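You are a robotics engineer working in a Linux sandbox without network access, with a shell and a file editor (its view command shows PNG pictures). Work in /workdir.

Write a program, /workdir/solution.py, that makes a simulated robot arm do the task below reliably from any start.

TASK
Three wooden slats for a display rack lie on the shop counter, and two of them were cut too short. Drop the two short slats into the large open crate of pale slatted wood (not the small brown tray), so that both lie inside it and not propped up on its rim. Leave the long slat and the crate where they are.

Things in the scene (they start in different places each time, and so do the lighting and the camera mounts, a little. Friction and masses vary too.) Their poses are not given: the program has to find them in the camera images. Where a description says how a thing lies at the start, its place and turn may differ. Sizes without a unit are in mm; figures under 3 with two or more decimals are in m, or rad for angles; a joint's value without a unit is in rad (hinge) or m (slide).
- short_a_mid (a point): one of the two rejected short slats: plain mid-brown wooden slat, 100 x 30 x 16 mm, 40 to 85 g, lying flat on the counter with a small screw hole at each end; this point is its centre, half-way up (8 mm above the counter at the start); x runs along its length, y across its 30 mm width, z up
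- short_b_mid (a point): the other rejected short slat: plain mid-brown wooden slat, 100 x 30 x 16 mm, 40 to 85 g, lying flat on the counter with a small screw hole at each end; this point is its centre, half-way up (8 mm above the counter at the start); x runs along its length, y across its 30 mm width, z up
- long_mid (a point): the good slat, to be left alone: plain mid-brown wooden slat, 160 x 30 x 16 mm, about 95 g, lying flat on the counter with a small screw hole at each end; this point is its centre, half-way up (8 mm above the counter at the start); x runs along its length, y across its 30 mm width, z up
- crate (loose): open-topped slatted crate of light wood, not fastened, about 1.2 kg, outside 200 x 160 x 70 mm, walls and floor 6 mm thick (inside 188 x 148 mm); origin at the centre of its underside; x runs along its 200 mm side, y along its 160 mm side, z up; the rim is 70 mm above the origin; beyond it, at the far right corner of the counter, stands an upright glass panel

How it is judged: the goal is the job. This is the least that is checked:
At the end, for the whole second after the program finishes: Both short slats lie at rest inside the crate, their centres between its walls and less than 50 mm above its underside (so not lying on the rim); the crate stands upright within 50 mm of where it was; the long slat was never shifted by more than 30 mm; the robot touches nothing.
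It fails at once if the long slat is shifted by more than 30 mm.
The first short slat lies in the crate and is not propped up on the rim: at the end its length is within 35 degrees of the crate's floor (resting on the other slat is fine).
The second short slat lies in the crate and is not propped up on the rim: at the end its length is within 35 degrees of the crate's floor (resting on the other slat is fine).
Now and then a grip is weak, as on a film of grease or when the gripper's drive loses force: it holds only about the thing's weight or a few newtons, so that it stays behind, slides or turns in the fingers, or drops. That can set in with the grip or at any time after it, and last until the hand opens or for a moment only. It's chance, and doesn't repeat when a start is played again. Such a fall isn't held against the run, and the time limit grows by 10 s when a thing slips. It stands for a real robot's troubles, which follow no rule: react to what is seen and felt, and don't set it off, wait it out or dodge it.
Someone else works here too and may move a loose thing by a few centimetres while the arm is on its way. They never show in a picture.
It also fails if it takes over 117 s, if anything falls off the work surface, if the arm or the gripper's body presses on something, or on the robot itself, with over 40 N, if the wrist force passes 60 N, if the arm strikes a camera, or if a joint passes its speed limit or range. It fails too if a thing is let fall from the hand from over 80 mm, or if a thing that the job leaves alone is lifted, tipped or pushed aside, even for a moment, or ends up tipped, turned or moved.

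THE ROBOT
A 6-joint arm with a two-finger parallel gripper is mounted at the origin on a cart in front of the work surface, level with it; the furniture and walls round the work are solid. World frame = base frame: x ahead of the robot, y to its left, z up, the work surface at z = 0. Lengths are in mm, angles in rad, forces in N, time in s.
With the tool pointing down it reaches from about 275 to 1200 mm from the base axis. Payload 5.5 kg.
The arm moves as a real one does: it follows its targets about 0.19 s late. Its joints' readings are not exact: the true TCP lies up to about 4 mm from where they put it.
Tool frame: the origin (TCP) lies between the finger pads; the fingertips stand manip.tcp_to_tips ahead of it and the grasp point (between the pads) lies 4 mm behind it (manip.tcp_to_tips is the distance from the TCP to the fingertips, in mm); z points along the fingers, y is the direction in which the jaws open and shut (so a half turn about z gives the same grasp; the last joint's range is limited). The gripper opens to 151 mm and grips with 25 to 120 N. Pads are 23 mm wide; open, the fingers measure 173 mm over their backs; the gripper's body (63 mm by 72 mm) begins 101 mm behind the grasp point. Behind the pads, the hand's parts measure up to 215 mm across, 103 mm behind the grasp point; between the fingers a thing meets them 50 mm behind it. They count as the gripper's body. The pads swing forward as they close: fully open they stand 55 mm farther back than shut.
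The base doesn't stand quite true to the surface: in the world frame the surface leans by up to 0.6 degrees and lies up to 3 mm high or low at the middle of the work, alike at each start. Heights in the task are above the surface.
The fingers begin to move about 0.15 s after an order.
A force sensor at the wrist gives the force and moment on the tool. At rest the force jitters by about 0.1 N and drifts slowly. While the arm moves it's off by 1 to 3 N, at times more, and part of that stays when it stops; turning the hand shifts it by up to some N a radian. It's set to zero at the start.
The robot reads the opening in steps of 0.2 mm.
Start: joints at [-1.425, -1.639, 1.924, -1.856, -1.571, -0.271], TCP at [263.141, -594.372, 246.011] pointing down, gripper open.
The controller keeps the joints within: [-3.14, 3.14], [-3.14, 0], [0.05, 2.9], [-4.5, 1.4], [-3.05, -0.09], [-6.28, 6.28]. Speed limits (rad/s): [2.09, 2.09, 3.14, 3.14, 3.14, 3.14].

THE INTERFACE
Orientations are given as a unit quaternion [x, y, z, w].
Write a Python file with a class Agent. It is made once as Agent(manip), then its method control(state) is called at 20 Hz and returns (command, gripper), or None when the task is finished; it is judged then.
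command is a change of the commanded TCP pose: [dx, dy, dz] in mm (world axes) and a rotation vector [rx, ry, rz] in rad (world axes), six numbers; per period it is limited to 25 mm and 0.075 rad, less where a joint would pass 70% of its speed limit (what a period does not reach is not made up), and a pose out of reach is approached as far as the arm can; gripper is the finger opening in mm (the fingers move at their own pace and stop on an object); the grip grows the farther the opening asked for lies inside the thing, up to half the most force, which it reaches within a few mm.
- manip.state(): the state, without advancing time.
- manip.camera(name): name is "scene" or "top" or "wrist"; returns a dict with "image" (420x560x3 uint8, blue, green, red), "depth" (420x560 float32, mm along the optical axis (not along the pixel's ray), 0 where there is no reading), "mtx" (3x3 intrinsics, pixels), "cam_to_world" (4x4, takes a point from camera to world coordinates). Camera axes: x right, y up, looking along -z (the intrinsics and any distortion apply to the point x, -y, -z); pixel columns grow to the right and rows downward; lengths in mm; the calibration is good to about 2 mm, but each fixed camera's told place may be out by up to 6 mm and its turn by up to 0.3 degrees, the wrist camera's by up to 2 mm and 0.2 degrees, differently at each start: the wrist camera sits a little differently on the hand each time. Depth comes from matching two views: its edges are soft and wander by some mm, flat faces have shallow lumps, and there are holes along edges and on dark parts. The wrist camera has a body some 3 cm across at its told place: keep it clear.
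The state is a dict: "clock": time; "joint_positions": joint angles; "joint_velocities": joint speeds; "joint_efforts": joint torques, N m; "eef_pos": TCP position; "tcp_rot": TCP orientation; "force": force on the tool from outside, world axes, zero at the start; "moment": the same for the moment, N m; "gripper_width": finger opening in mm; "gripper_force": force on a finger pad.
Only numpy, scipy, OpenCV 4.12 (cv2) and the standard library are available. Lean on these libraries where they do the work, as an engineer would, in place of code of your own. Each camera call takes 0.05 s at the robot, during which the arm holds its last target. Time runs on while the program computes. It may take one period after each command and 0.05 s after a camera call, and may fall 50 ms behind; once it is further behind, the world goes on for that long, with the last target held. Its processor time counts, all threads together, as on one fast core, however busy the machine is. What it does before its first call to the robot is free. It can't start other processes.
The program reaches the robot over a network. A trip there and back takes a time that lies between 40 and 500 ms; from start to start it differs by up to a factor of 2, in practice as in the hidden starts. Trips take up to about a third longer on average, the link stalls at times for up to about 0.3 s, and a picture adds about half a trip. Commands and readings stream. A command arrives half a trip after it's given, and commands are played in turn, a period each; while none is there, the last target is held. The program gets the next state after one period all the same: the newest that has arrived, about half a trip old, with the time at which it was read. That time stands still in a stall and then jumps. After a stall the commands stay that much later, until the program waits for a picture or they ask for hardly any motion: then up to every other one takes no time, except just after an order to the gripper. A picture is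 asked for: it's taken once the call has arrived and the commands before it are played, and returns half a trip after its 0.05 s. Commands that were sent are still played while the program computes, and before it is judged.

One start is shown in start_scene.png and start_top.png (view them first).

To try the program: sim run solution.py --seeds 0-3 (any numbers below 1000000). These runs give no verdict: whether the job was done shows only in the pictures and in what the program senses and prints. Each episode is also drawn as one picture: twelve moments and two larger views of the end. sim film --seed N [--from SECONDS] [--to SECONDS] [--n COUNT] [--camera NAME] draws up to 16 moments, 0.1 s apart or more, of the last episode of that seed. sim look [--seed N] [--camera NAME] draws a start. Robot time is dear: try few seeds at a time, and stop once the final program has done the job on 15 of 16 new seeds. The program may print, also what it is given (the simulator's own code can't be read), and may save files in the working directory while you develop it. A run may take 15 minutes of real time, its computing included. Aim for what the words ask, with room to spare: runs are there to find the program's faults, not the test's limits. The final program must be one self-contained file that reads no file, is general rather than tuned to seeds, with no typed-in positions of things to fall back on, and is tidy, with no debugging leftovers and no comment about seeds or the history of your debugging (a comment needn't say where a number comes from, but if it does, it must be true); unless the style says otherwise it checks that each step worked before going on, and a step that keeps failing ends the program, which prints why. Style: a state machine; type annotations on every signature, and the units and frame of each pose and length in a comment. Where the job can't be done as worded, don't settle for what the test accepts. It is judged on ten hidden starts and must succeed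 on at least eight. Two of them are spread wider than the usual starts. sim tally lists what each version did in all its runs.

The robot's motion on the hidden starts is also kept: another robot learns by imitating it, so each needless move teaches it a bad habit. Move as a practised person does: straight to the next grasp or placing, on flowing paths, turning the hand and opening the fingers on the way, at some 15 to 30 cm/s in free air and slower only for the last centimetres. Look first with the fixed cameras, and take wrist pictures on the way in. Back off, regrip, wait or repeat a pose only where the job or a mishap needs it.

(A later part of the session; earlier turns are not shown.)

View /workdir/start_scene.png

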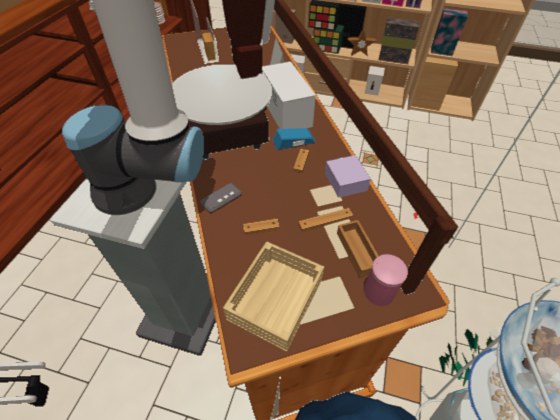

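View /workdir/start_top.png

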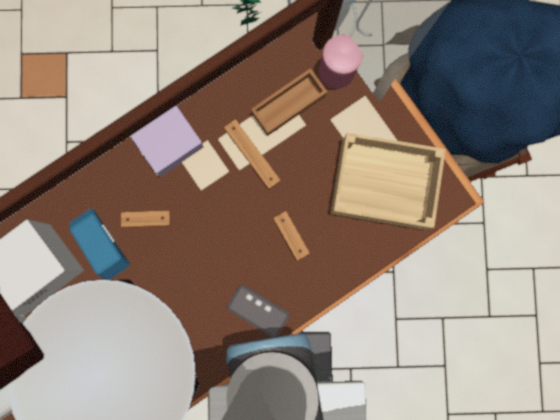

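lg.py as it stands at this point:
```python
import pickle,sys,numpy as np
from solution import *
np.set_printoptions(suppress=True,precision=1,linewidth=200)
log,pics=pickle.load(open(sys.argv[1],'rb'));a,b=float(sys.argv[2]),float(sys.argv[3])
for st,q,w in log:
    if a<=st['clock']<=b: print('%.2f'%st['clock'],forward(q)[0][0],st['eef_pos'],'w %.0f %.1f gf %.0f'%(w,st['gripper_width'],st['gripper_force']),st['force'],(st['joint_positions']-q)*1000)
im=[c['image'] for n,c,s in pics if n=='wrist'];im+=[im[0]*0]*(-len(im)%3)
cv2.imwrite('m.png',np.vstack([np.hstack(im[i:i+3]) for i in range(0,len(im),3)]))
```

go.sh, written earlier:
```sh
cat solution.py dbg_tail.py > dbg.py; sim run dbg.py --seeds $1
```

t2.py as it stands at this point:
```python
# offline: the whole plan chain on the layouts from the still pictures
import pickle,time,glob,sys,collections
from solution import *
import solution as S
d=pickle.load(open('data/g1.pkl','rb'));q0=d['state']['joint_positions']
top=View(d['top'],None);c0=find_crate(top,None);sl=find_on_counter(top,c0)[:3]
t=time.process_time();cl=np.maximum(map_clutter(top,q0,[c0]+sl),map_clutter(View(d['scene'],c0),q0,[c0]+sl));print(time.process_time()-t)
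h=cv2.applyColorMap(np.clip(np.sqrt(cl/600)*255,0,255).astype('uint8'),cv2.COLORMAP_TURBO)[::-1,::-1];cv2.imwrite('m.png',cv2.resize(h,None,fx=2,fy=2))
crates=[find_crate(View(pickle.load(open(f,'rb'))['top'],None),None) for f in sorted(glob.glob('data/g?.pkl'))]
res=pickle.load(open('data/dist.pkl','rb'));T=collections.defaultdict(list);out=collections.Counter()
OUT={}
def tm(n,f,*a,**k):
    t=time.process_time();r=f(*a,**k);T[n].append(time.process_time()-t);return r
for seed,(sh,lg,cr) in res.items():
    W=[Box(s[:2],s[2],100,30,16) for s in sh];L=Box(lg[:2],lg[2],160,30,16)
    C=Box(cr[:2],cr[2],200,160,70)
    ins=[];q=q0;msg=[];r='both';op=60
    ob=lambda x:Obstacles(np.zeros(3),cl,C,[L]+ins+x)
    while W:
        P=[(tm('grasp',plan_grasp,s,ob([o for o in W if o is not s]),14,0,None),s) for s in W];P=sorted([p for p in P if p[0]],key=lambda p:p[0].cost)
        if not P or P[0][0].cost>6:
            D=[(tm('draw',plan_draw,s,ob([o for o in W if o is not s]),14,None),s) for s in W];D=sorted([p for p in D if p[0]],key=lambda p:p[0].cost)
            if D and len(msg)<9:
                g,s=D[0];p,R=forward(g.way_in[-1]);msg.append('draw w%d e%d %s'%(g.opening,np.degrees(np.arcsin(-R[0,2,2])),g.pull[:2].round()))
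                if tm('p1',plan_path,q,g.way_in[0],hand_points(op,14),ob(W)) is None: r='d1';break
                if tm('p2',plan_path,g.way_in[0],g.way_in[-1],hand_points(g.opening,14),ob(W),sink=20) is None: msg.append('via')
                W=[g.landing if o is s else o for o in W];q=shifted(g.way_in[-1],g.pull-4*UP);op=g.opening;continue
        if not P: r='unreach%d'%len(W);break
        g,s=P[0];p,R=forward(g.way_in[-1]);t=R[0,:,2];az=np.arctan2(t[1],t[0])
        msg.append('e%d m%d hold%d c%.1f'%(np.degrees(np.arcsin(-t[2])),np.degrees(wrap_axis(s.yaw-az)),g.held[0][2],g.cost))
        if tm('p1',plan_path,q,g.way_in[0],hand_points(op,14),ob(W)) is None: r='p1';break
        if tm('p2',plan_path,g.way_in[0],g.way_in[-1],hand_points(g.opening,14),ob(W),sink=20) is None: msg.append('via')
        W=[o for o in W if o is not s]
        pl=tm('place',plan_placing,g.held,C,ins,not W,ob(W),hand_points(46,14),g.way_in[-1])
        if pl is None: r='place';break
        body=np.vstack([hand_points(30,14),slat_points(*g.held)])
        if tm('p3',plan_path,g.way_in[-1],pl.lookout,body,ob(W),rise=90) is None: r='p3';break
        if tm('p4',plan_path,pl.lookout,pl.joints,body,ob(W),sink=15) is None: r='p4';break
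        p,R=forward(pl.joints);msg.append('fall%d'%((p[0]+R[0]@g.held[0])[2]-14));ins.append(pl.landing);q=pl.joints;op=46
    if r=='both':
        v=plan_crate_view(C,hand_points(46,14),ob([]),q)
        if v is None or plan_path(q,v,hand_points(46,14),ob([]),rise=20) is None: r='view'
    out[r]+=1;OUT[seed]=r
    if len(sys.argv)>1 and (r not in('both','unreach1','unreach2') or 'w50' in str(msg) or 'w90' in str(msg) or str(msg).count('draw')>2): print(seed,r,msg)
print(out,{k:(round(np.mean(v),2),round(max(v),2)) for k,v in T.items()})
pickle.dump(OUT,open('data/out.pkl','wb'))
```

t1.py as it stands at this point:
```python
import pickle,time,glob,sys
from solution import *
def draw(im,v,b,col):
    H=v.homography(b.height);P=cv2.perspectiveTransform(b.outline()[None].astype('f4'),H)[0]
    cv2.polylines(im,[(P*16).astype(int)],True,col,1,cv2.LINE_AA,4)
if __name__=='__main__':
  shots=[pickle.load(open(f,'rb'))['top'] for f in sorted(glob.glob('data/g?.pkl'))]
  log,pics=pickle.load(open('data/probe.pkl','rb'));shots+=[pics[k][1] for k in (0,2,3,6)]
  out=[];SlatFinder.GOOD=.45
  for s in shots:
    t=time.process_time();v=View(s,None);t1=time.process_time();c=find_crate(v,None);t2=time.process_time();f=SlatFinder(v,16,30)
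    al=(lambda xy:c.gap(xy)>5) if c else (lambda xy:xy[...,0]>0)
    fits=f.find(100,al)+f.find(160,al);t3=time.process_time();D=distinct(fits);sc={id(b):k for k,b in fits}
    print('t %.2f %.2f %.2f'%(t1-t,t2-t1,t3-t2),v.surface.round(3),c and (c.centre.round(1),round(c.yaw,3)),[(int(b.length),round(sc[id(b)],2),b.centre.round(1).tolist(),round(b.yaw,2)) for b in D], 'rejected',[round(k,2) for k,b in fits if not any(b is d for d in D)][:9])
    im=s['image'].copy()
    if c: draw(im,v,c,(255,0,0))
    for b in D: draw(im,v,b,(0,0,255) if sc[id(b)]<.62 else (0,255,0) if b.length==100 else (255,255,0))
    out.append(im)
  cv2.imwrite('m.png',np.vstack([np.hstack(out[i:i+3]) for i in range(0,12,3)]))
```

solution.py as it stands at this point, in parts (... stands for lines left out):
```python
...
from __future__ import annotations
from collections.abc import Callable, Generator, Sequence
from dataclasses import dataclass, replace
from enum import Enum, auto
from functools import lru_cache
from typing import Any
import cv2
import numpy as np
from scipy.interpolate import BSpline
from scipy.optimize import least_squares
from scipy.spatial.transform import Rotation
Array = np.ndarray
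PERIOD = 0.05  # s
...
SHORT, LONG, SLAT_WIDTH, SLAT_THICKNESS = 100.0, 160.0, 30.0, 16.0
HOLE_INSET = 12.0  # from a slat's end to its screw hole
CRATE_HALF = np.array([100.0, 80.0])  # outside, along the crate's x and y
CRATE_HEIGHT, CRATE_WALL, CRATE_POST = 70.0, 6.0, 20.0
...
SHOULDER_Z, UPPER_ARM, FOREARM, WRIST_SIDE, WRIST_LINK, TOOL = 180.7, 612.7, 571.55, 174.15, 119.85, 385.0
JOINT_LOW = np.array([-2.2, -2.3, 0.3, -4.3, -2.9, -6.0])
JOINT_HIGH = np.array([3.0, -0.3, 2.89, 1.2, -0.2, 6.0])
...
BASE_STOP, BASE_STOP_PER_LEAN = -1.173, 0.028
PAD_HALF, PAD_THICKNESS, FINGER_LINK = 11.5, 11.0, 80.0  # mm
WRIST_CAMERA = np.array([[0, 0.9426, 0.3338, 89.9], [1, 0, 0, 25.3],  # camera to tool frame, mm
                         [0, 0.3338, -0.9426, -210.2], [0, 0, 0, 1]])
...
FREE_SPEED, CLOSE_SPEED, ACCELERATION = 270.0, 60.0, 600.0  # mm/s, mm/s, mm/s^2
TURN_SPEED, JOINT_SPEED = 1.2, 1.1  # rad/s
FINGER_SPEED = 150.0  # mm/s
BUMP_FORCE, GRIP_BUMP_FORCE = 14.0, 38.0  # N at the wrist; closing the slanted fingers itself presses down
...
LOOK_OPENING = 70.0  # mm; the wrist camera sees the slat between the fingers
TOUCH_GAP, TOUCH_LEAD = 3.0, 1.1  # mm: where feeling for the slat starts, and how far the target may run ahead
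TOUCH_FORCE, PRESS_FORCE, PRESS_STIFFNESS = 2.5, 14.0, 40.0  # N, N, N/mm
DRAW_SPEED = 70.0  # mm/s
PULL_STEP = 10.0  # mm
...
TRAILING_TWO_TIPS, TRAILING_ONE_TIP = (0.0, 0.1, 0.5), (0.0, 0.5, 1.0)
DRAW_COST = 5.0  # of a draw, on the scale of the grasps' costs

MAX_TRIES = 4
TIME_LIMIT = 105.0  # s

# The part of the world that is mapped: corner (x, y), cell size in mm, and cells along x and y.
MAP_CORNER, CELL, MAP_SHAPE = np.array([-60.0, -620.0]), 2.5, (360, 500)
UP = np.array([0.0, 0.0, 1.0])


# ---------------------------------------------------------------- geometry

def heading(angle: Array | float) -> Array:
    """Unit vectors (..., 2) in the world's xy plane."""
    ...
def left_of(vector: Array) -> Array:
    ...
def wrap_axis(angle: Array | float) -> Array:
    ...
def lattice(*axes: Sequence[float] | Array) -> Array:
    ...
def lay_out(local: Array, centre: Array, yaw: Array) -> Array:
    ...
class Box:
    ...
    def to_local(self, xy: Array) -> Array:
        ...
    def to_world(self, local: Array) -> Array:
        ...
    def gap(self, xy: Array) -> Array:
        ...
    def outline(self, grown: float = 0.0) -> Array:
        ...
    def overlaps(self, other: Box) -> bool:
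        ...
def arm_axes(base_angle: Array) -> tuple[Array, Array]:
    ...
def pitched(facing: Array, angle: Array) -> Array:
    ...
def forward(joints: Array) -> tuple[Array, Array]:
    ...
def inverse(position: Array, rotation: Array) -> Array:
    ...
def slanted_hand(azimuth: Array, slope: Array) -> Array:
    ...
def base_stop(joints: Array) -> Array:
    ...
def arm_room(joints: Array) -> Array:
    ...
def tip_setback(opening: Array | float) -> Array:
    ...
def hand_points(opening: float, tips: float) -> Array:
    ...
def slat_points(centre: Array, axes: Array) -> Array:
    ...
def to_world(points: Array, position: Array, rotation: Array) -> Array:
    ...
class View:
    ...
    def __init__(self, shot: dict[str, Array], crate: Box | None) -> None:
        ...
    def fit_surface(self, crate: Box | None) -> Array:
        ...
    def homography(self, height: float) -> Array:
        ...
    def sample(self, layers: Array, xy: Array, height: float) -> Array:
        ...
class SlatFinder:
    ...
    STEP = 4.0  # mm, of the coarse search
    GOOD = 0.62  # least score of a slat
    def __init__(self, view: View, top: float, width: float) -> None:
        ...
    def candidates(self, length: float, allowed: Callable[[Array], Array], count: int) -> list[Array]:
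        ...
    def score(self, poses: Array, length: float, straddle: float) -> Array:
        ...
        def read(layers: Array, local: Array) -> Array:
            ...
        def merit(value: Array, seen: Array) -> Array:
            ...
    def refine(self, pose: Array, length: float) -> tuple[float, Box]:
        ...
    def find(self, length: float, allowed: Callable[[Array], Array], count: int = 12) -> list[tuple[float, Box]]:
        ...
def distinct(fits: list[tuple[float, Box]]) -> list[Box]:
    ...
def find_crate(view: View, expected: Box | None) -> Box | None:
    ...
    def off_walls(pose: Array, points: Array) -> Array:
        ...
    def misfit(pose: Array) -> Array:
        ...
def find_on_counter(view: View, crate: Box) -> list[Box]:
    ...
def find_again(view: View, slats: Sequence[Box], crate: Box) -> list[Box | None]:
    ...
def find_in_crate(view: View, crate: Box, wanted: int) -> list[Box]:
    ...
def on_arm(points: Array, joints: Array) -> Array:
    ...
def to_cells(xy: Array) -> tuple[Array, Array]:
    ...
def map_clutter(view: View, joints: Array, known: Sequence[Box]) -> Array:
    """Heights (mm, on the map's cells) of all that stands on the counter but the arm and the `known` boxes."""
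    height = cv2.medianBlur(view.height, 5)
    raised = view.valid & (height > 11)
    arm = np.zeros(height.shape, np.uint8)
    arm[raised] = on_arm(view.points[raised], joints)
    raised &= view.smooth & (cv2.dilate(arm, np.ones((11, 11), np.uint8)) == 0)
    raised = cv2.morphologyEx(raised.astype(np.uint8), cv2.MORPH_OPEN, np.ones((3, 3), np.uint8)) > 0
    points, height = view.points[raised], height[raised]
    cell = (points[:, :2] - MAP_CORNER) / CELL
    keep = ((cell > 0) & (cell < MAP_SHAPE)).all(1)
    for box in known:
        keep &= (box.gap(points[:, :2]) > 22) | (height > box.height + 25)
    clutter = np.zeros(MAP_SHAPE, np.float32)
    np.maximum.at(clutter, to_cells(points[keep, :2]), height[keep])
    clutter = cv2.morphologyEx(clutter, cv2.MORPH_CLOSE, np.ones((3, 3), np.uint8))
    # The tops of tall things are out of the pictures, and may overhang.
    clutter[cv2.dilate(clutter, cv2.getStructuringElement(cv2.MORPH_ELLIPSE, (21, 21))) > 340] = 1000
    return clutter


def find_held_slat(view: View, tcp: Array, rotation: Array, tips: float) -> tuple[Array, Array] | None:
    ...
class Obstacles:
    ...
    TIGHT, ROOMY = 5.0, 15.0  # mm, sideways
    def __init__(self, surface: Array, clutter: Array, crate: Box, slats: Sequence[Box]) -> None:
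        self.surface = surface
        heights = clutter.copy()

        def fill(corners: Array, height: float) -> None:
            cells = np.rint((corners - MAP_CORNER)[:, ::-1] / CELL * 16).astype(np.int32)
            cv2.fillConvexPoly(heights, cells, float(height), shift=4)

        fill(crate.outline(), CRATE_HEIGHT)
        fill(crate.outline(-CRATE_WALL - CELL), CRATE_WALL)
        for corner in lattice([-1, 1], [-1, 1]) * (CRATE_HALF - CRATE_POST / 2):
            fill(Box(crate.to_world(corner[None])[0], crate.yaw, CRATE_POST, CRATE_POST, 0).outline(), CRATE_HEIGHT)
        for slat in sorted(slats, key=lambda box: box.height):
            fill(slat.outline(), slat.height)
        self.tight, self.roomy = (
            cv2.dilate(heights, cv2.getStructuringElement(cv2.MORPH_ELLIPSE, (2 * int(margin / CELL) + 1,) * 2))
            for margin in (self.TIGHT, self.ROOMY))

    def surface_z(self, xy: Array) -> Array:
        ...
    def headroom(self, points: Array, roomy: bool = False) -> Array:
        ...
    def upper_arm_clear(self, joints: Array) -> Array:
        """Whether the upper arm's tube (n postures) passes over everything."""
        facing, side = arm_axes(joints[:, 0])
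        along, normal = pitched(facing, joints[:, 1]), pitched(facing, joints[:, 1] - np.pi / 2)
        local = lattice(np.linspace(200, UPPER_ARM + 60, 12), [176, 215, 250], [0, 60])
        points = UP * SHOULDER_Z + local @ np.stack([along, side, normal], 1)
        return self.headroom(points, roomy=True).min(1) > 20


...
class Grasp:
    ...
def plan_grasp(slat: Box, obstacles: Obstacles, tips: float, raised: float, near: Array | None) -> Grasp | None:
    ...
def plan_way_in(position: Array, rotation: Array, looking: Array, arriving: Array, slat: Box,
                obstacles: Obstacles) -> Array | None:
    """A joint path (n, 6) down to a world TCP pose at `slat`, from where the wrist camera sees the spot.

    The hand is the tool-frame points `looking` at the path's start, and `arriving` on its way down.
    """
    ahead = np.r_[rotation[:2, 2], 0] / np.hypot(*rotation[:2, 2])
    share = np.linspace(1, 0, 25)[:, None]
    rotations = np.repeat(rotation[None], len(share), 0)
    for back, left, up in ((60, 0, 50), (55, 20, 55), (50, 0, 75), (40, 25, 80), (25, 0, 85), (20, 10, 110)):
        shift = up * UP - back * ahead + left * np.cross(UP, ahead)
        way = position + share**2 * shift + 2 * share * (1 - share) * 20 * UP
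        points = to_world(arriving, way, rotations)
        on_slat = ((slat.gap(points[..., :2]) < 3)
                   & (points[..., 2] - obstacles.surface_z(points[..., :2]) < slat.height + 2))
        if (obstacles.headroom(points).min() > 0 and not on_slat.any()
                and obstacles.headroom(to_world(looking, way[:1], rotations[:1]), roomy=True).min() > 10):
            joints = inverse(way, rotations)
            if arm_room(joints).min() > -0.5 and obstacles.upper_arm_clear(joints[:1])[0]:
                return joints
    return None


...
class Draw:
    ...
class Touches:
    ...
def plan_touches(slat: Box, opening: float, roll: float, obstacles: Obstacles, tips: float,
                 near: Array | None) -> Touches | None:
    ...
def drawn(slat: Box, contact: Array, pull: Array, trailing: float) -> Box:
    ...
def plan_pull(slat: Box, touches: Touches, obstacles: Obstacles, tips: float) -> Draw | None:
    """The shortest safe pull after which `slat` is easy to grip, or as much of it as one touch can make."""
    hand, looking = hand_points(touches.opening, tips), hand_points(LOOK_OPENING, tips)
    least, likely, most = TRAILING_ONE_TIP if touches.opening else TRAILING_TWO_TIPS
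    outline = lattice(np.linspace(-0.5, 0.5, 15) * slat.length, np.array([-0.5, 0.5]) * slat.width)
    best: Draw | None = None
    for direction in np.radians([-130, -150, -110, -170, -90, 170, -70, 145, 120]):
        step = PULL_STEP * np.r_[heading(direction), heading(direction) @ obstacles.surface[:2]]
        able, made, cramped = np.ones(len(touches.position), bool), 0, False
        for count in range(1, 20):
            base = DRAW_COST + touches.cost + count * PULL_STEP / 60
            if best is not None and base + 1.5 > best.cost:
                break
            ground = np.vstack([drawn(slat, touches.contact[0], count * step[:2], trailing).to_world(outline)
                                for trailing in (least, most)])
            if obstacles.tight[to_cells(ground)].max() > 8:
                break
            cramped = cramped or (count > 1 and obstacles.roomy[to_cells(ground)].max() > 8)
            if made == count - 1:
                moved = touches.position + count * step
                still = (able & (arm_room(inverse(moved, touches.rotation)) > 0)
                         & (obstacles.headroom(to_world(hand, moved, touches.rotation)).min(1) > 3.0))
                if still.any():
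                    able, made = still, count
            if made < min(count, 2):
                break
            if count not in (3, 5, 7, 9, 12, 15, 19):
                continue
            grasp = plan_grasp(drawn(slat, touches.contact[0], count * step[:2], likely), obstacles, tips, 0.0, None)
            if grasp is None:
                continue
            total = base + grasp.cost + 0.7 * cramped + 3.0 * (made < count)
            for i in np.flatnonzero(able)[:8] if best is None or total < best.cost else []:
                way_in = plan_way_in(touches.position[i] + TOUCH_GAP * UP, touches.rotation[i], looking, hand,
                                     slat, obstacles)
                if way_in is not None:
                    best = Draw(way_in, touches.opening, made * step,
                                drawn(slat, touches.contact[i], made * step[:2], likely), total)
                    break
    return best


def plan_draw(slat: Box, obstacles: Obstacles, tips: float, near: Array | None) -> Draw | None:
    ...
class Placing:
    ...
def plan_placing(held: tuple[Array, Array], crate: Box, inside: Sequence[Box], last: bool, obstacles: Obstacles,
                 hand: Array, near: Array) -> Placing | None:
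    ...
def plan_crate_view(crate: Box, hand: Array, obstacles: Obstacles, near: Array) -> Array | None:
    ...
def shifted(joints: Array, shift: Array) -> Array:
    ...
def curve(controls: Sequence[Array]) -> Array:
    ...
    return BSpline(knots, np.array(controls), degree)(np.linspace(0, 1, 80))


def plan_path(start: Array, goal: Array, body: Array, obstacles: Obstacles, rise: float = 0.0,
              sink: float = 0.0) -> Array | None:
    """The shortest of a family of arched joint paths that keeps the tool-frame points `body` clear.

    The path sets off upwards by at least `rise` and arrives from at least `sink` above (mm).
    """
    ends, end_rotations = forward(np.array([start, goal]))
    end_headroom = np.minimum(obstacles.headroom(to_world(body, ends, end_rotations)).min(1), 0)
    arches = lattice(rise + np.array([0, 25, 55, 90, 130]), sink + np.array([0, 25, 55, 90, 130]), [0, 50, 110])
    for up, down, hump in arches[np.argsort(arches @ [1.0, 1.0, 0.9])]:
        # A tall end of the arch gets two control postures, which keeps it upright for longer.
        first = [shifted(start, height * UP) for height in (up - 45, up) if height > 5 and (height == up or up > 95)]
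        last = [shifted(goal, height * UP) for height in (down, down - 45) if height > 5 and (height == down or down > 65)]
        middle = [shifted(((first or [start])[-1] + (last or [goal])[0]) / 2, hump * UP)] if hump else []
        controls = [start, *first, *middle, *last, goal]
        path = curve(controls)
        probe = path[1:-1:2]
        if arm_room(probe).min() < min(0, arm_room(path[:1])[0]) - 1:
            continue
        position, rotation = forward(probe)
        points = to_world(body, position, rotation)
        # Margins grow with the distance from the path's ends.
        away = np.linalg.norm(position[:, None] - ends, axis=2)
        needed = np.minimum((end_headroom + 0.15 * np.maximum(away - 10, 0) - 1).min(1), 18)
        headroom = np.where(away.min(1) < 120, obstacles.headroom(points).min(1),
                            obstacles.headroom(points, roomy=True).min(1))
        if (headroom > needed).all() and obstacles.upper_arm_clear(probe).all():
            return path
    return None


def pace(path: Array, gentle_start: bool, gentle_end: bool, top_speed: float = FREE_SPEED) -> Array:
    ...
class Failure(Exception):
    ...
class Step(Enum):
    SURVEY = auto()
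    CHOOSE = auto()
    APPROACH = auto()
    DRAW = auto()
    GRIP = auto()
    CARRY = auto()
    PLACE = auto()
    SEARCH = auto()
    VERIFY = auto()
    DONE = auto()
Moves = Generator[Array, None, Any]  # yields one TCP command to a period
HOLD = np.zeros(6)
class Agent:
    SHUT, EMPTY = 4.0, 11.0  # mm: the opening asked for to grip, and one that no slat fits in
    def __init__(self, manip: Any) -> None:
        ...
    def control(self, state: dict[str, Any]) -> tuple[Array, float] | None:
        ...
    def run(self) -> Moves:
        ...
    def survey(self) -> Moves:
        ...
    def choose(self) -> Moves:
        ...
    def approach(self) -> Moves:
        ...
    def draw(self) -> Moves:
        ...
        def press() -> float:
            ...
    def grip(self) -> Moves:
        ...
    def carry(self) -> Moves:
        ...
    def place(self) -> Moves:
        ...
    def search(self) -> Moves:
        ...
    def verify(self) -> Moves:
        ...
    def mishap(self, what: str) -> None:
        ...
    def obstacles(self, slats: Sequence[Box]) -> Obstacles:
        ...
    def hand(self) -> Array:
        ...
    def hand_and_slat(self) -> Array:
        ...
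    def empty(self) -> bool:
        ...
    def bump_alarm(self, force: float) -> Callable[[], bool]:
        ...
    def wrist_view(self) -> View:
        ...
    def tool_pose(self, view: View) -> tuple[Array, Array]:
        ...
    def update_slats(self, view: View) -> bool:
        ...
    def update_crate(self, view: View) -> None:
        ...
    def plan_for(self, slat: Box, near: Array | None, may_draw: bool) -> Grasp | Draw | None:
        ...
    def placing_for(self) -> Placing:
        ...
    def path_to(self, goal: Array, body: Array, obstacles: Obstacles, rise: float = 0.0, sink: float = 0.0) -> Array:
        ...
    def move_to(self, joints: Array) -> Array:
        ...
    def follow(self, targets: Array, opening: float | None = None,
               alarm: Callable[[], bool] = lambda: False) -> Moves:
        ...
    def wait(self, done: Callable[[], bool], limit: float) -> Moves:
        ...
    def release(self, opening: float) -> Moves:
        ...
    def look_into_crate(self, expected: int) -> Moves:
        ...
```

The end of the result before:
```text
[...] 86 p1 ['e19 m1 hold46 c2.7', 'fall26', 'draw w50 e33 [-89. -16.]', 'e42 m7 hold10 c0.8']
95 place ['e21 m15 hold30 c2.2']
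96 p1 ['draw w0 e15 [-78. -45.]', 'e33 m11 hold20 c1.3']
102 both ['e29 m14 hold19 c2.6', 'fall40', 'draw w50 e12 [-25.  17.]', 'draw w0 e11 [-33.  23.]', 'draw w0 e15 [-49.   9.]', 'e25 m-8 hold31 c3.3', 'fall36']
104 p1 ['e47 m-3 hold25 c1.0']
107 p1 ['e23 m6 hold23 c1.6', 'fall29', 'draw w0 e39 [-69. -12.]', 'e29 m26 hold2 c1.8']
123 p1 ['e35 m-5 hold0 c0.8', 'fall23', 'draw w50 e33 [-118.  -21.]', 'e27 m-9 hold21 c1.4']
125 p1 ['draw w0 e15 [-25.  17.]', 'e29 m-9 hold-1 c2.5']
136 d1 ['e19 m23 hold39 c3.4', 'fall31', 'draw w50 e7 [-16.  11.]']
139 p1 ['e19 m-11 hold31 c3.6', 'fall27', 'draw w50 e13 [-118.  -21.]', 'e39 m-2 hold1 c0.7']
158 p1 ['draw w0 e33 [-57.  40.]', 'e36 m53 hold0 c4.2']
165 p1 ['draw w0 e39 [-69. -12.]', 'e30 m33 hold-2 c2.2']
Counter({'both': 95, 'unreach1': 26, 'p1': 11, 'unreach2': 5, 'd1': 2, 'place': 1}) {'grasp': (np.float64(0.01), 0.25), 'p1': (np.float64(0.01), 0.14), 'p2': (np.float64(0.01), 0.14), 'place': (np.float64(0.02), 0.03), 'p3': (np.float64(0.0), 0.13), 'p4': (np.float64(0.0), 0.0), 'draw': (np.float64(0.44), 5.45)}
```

```bash
cd /workdir; python3 - <<'E'
s=open('t2.py').read()
s=s.replace("is None: r='p1';break","is None: r='p1';why(q,g.way_in[0],op,ob(W));break").replace("is None: r='d1';break","is None: r='d1';why(q,g.way_in[0],op,ob(W));break")
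s=s.replace("def tm(","""np.set_printoptions(precision=2,suppress=True,linewidth=200)
def why(a,b,op,o):
    P=curve([a,shifted(a,25*UP),b])[::8];h=hand_points(op,14);H=o.headroom(to_world(h,*forward(P)))
    print('   ',a[:2],b[:2],arm_room(P).round(),H.min(1).round(),o.upper_arm_clear(P)*1)
def tm(""")
open('t2.py','w').write(s)
E
export OMP_NUM_THREADS=1 OPENBLAS_NUM_THREADS=1; python3 t2.py v | grep -A1 '^  ' | cut -c1-200
```

```text
    [-1.73 -1.62] [-1.39 -2.23] [ 8.  8. 10. 13. 17. 24. 33. 44. 56. 62.] [-1.  3.  7. 10. 13. 16. 21. 27. 36. 48.] [1 1 1 1 1 1 1 1 0 0]
33 p1 ['e23 m0 hold40 c2.3', 'fall29', 'draw w0 e12 [-26. -15.]', 'draw w0 e15 [-104.  -60.]', 'e35 m20 hold5 c1.4']
--
    [-1.43 -1.23] [-1.55 -1.87] [ 2.  4.  7. 10. 15. 19. 23. 24. 22. 23.] [ -1.   5. -48. -40. -31. -22. -10.   3.  19.  96.] [1 1 1 1 1 1 1 1 1 1]
66 d1 ['e25 m24 hold3 c1.9', 'fall36', 'draw w50 e5 [-20.  -3.]', 'via', 'draw w50 e4 [-20.  -3.]']
--
    [-1.7  -2.19] [-1.4  -1.94] [44. 49. 56. 61. 69. 82. 96. 87. 76. 63.] [-1.  4.  9. 15. 21. 27. 32. 38. 43. 61.] [0 0 0 0 0 0 0 0 0 1]
82 p1 ['draw w90 e39 [-89. -16.]', 'e45 m3 hold1 c0.7']
--
    [-1.67 -2.18] [-1.35 -2.19] [ 9. 14. 21. 28. 36. 45. 46. 48. 51. 52.] [-1.  4.  9. 15. 20. 27. 34. 42. 52. 63.] [0 0 0 0 0 0 0 0 0 0]
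86 p1 ['e19 m1 hold46 c2.7', 'fall26', 'draw w50 e33 [-89. -16.]', 'e42 m7 hold10 c0.8']
--
    [-1.63 -1.6 ] [-1.38 -2.17] [ 0.  0.  2.  5. 10. 17. 26. 38. 51. 56.] [-1.  3.  7. 10. 14. 18. 22. 29. 48. 59.] [1 1 1 1 1 1 1 1 1 0]
96 p1 ['draw w0 e15 [-78. -45.]', 'e33 m11 hold20 c1.3']
--
    [-1.43 -1.64] [-1.39 -2.27] [60. 60. 60. 59. 58. 57. 56. 54. 52. 50.] [238. 241. 240. 234. 224. 209. 190. 167.  81. 116.] [1 1 1 1 1 1 1 1 1 1]
104 p1 ['e47 m-3 hold25 c1.0']
    [-1.59 -2.25] [-1.31 -1.66] [17. 23. 31. 41. 54. 71. 72. 64. 54. 44.] [-1.  4. 11. 18. 26. 34. 41. 46. 48. 45.] [0 0 0 0 0 0 0 1 1 1]
107 p1 ['e23 m6 hold23 c1.6', 'fall29', 'draw w0 e39 [-69. -12.]', 'e29 m26 hold2 c1.8']
    [-1.78 -2.29] [-1.78 -1.95] [ 7.  8. 13. 20. 25. 30. 35. 42. 49. 58.] [-1.  5. 10. 16. 21. 26. 31. 35. 49. 55.] [0 0 0 0 0 0 0 0 0 1]
123 p1 ['e35 m-5 hold0 c0.8', 'fall23', 'draw w50 e33 [-118.  -21.]', 'e27 m-9 hold21 c1.4']
    [-1.71 -1.63] [-1.35 -2.28] [ 2.  3.  4.  7. 12. 20. 30. 39. 52. 53.] [-1.  4.  8. 13. 18. 25. 34. 45. 59. 77.] [1 1 1 1 1 1 1 1 0 0]
125 p1 ['draw w0 e15 [-25.  17.]', 'e29 m-9 hold-1 c2.5']
    [-1.21 -2.04] [-1.67 -1.69] [ 6.  7. 11. 16. 24. 35. 47. 38. 29. 20.] [ 20.  18.  14.  -9. -34. -45. -63. -69.   9.  35.] [1 1 1 1 1 1 1 1 1 1]
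136 d1 ['e19 m23 hold39 c3.4', 'fall31', 'draw w50 e7 [-16.  11.]']
    [-1.94 -1.58] [-1.36 -2.16] [ 1.  3.  4.  7. 13. 20. 30. 42. 57. 66.] [-1.  2.  3.  3.  1.  0.  3.  8. 21. 45.] [1 1 1 1 1 1 1 1 1 0]
139 p1 ['e19 m-11 hold31 c3.6', 'fall27', 'draw w50 e13 [-118.  -21.]', 'e39 m-2 hold1 c0.7']
    [-1.52 -2.28] [-1.38 -2.14] [ 0.  5. 10. 14. 19. 26. 35. 45. 55. 51.] [-1.  5. 10. 15. 20. 24. 28. 31. 34. 40.] [0 0 0 0 0 0 0 0 0 0]
158 p1 ['draw w0 e33 [-57.  40.]', 'e36 m53 hold0 c4.2']
    [-1.6  -2.15] [-1.29 -1.57] [26. 32. 42. 55. 71. 80. 72. 62. 51. 39.] [-1.  4. 11. 19. 27. 35. 42. 47. 49. 45.] [0 0 0 0 0 0 1 1 1 1]
165 p1 ['draw w0 e39 [-69. -12.]', 'e30 m33 hold-2 c2.2']
```

```bash
cd /workdir; python3 - <<'E'
import pickle,glob
from solution import *
exec(open('v6.py').read().split("rows=[]")[0].split("log,pics=")[1].split("\n",1)[1])
S=[];S2=[];S3=[]
e=heading(np.radians(123));n=heading(np.radians(33))
for f in sorted(glob.glob('data/g?.pkl')):
    d=pickle.load(open(f,'rb'))
    for k in('top','scene'):
        v=View(d[k],None);m=v.smooth&(v.height>200)&(v.points[...,1]>250);P=v.points[m];P=P[P[:,:2]@n<560];P=P[np.argsort(P[:,2])]
        S.append((-P[:,1],P[:,0],cm(P[:,2],200,650)));S2.append((P[:,:2]@e,P[:,2],cm(P[:,:2]@n,380,560)))
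cv2.imwrite('m.png',np.hstack([plot(S,-750,-200,-50,500,1.5,50,'-y,x'),plot(S2,0,550,150,700,1.5,50,'along counter, z')]))
E
```

View /workdir/m.png

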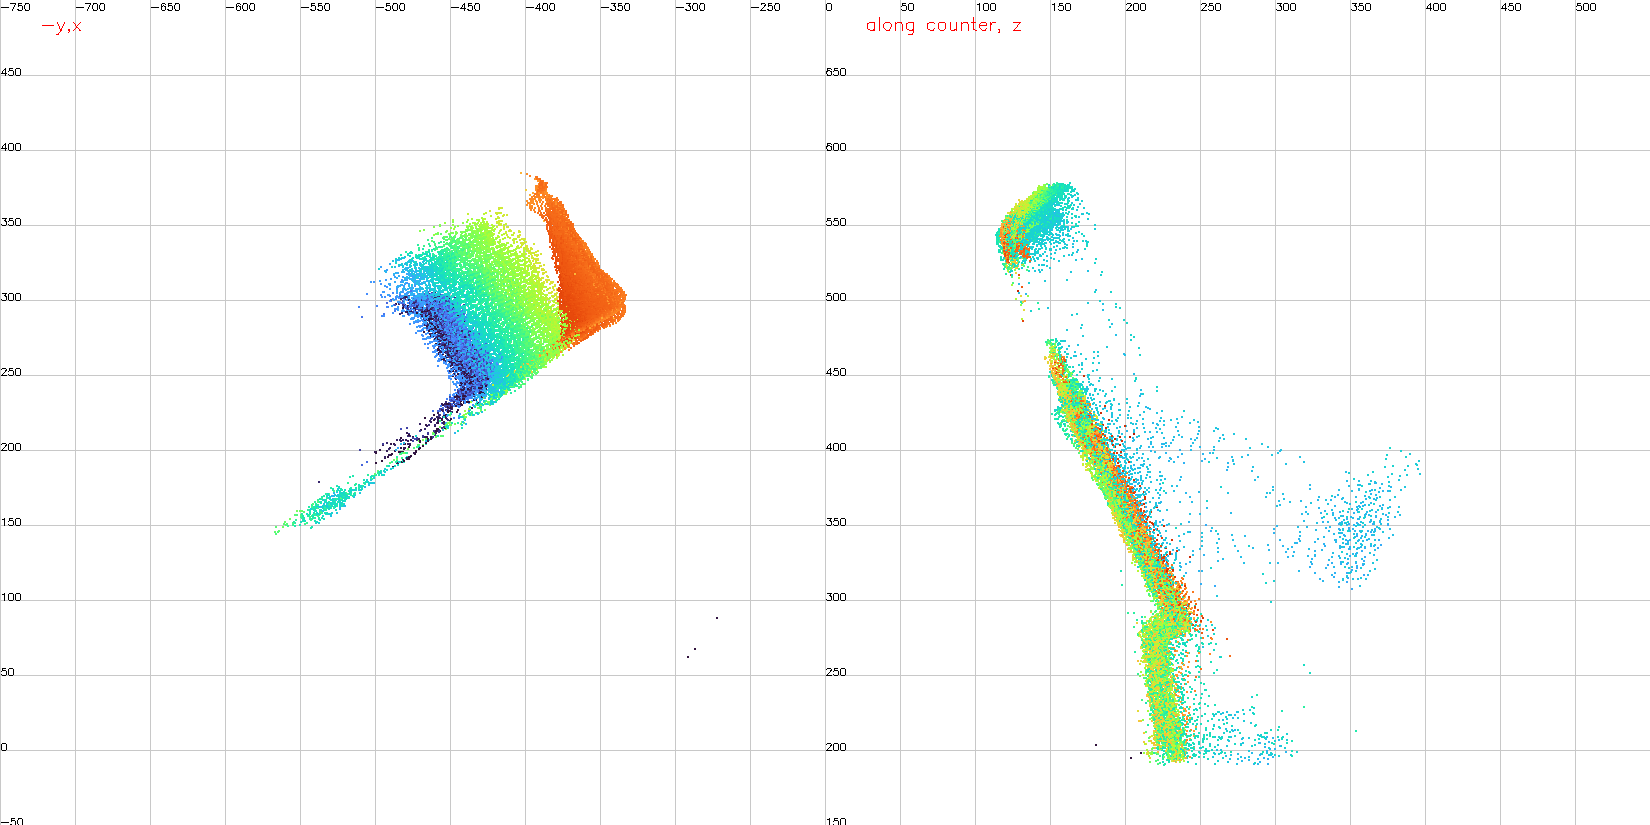

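```bash
cd /workdir; python3 - <<'E'
s=open('solution.py').read()
def rep(a,b):
    global s
    assert s.count(a)>=1,a
    s=s.replace(a,b)
rep("(21, 21))) > 340] = 1000","(21, 21))) > 340] = TALL")
rep("UP = np.array","TALL = 660.0  # mm, taken as the height of things that rise out of the pictures\nUP = np.array")
rep('''[176, 215, 250], [0, 60])''','''[0], [0])
        local = np.vstack([local + [0, 176 + 68 * np.cos(turn), 68 * np.sin(turn)] for turn in (0, 0.5, 1.0, 1.57)])''')
rep("return self.headroom(points, roomy=True).min(1) > 20","return self.headroom(points).min(1) > 10")
rep("obstacles.upper_arm_clear(joints[:1])[0]","obstacles.upper_arm_clear(joints).all()")
rep('''                still = (able & (arm_room(inverse(moved, touches.rotation)) > 0)
''','''                joints = np.nan_to_num(inverse(moved, touches.rotation))
                still = (able & (arm_room(joints) > 0) & obstacles.upper_arm_clear(joints)
''')
rep('''        self.surface = surface
        heights''','''        self.surface, self.crate = surface, crate
        heights''')
a=s.index("    arches = lattice(");b=s.index("        middle = [shifted(")
s=s[:a]+'''    outwards = ends[:, :2] - obstacles.crate.centre
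    outwards = np.pad(outwards / np.linalg.norm(outwards, axis=1, keepdims=True), ((0, 0), (0, 1)))
    outwards *= obstacles.crate.gap(ends[:, :2])[:, None] > 0

    def leg(end: int, height: float, splay: float) -> list[Array]:
        """Control postures above an end; two for a tall leg, which keeps it upright for longer."""
        return [shifted((start, goal)[end], level * (UP + splay * outwards[end]))
                for level in ([height - 45, height] if height > 65 + (end == 0) * 30 else [height]) if level > 0]

    heights = np.array([0, 25, 55, 90, 130])
    arches = lattice(rise + heights, sink + heights, [0, 50, 110], [0, 0.4])
    for up, down, hump, splay in arches[np.argsort(arches @ [1.0, 1.0, 0.9, 150])]:
        first, last = leg(0, up, splay), leg(1, down, splay)[::-1]
'''+s[b:]
rep("The path sets off upwards by at least `rise` and arrives from at least `sink` above (mm).","The path sets off upwards by at least `rise` and arrives from at least `sink` above (mm);\n    beside the crate, these legs may lean away from it.")
open('solution.py','w').write(s)
E
export OMP_NUM_THREADS=1 OPENBLAS_NUM_THREADS=1; python3 t2.py v | cut -c1-200; bash go.sh 46; bash go.sh 70
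```

```text
0.060572983999999996
45 both ['e29 m12 hold20 c1.4', 'fall25', 'draw w90 e8 [-25.  17.]', 'draw w0 e18 [-49.   9.]', 'e24 m1 hold1 c1.8', 'fall41']
46 both ['e21 m44 hold21 c4.1', 'fall30', 'draw w50 e9 [-89.  16.]', 'e19 m7 hold23 c1.8', 'fall32']
66 unreach1 ['e25 m24 hold3 c1.9', 'fall36', 'draw w50 e5 [-20.  -3.]', 'draw w50 e4 [-20.  -3.]']
70 both ['e29 m-13 hold9 c1.3', 'fall29', 'draw w50 e15 [-69.  12.]', 'e27 m22 hold16 c2.2', 'fall31']
85 both ['draw w0 e30 [-77. -92.]', 'e42 m23 hold13 c1.5', 'fall35', 'draw w0 e5 [-52. -30.]', 'draw w0 e17 [-43. -25.]', 'e22 m24 hold16 c2.1', 'fall37']
86 both ['e19 m1 hold46 c2.7', 'fall26', 'draw w50 e30 [-89. -16.]', 'e42 m7 hold10 c0.8', 'fall29']
95 place ['e21 m15 hold30 c2.2']
102 both ['e29 m14 hold19 c2.6', 'fall40', 'draw w50 e12 [-25.  17.]', 'draw w0 e11 [-33.  23.]', 'draw w0 e15 [-49.   9.]', 'e25 m-8 hold31 c3.3', 'fall36']
123 p3 ['e35 m-5 hold0 c0.8', 'fall23', 'draw w50 e27 [-89. -16.]', 'e18 m-3 hold34 c3.5']
136 both ['e19 m23 hold39 c3.4', 'fall31', 'draw w50 e7 [-16.  11.]', 'draw w0 e7 [-49.  -9.]', 'e24 m4 hold0 c2.7', 'fall38']
139 both ['e19 m-11 hold31 c3.6', 'fall27', 'draw w50 e13 [-118.  -21.]', 'e39 m-2 hold1 c0.7', 'fall42']
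    [-1.67 -1.94] [-1.43 -2.3 ] [ 1.  3.  7. 13. 20. 28. 39. 51. 55. 27.] [-1.  4.  8. 12. 16. 21. 27. 35. 56. 69.] [1 1 1 1 1 1 1 1 0 0]
158 p1 ['draw w0 e33 [-57.  40.]', 'e36 m53 hold0 c4.2', 'fall15', 'draw w50 e5 [-30.  -5.]', 'draw w50 e5 [-20.   3.]', 'draw w50 e24 [-89. -16.]', 'e42 m5 hold32 c1.4']
Counter({'both': 102, 'unreach1': 30, 'unreach2': 5, 'place': 1, 'p3': 1, 'p1': 1}) {'grasp': (np.float64(0.01), 0.09), 'p1': (np.float64(0.01), 0.3), 'p2': (np.float64(0.0), 0.27), 'place': (np.float
seed 46: ran (32.44 s, 4.12 s of it while the program computed)
  peaks (forces smoothed over 0.04 s; joint_speed as a share of its limit): {'wrist_N': 15.14, 'joint_speed': 0.36}
  printed:
    1.40 approach [ 263. -595.  246.] az -150 e 90 room 60 w 150.846 gf 0 [([505.0, 110.0], 91), ([615.0, 57.0], 74)] in []    
    6.11 grip [506.  90.  22.] az 48 e 18 room 4 w 79.97999999999999 gf 0 [([506.0, 114.0], 91), ([616.0, 60.0], 74)] in []  long [448.3 201.   75.4]  cost 4.8
    6.95 carry [506.  90.  22.] az 48 e 18 room 4 w 29.387999999999998 gf 57 [([506.0, 114.0], 91), ([616.0, 60.0], 74)] in []    
    9.49 place [ 502. -233.  148.] az 50 e 48 room 14 w 29.201999999999998 gf 57 [([616.0, 60.0], 74)] in [] held [-1. -8. 35.] [ 0.31 -0.18  0.93] plan [-3.  0. 23.]   
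    11.06 approach [ 470. -211.   70.] az 50 e 40 room 40 w 43.524 gf 0 [([616.0, 60.0], 74)] in [([481.0, -186.0], 61, 22.0)]    
    13.7 s: the slat is not where it was.
    13.68 search [527.  38. 128.] az 37 e 7 room 42 w 69.93599999999999 gf 0 [([616.0, 60.0], 74)] in [([481.0, -186.0], 61, 22.0)]    
    16.80 approach [ 441. -244.  130.] az 40 e 45 room 62 w 69.93599999999999 gf 0 [([615.0, 57.0], 75)] in [([483.0, -185.0], 74, 22.0)]    
    19.5 s: the slat is not where it was.
    19.54 search [528.  34. 127.] az 37 e 9 room 39 w 69.93599999999999 gf 0 [([615.0, 57.0], 75)] in [([483.0, -185.0], 74, 22.0)]    
    22.57 approach [ 436. -239.  130.] az 35 e 45 room 70 w 69.93599999999999 gf 0 [([615.0, 57.0], 75)] in [([485.0, -185.0], 74, 22.0)]    
    25.2 s: the slat is not where it was.
    25.21 search [528.  34. 127.] az 37 e 9 room 40 w 69.93599999999999 gf 0 [([615.0, 57.0], 75)] in [([485.0, -185.0], 74, 22.0)]    
    28.23 approach [ 436. -239.  130.] az 35 e 45 room 70 w 69.93599999999999 gf 0 [([615.0, 57.0], 75)] in [([485.0, -185.0], 74, 22.0)]    
    Stopped in APPROACH: the slat is not where it was, 4 times.
    data/r2495511363.pkl
seed 46 drawn, picture: /workdir/pics/film_17_46.png
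1 run
seed 70: ran (19.88 s, 1.08 s of it while the program computed)
  peaks (forces smoothed over 0.04 s; joint_speed as a share of its limit): {'wrist_N': 18.4, 'joint_speed': 0.34}; upsets: ['short_a was moved 34 mm at 5.1 s']
  printed:
    1.94 approach [ 263. -595.  246.] az -137 e 90 room 60 w 150.846 gf 0 [([466.0, 94.0], 36), ([583.0, 30.0], 82)] in []    
    7.00 grip [452.  80.  22.] az 50 e 30 room 19 w 60.078 gf 0 [([467.0, 88.0], 36), ([549.0, 26.0], 82)] in []  long [460.3 227.6  57. ]  cost 1.7
    8.03 carry [452.  80.  22.] az 50 e 30 room 19 w 29.387999999999998 gf 43 [([467.0, 88.0], 36), ([549.0, 26.0], 82)] in []    
    10.96 place [ 505. -261.  134.] az 50 e 48 room 17 w 28.086 gf 55 [([549.0, 26.0], 82)] in [] held [-4.  2. 19.] [0.5  0.17 0.85] plan [-2.  0. 20.]   
    12.71 approach [ 502. -241.   59.] az 60 e 48 room 6 w 42.408 gf 0 [([549.0, 26.0], 82)] in [([509.0, -234.0], 50, 22.0)]    
    16.79 grip [551.  15.  22.] az 34 e 25 room 3 w 100.06799999999998 gf 0 [([549.0, 27.0], 82)] in [([509.0, -234.0], 50, 22.0)]  long [460.3 227.6  57. ]  cost 6.1
    17.98 carry [551.  15.  22.] az 34 e 25 room 3 w 28.83 gf 30 [([549.0, 27.0], 82)] in [([509.0, -234.0], 50, 22.0)]    
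    Stopped in CARRY: there is no free path for the arm.
    data/r2511582354.pkl
seed 70 drawn, picture: /workdir/pics/film_18_70.png
1 run
```

```bash
cd /workdir; python3 lg.py data/r2495511363.pkl 0 0; cp m.png m2.png; python3 lg.py data/r2511582354.pkl 0 0; python3 -c "
import cv2,numpy as np
cv2.imwrite('m.png',np.vstack([cv2.imread('m2.png')[:840],cv2.imread('m.png')]))"
```

View /workdir/m.png

```text
0.00 [ 263.3 -594.7  246. ] [ 263.1 -594.4  246. ] w 151 150.8 gf 0 [0. 0. 0.] [0. 0. 0. 0. 0. 0.]
0.00 [ 263.3 -594.7  246. ] [ 263.1 -594.4  246. ] w 151 150.8 gf 0 [0. 0. 0.] [0. 0. 0. 0. 0. 0.]
0.00 [ 263.3 -594.7  246. ] [ 263.1 -594.4  246. ] w 151 150.8 gf 0 [0. 0. 0.] [0. 0. 0. 0. 0. 0.]
0.00 [ 263.3 -594.7  246. ] [ 263.1 -594.4  246. ] w 151 150.8 gf 0 [0. 0. 0.] [0. 0. 0. 0. 0. 0.]
```

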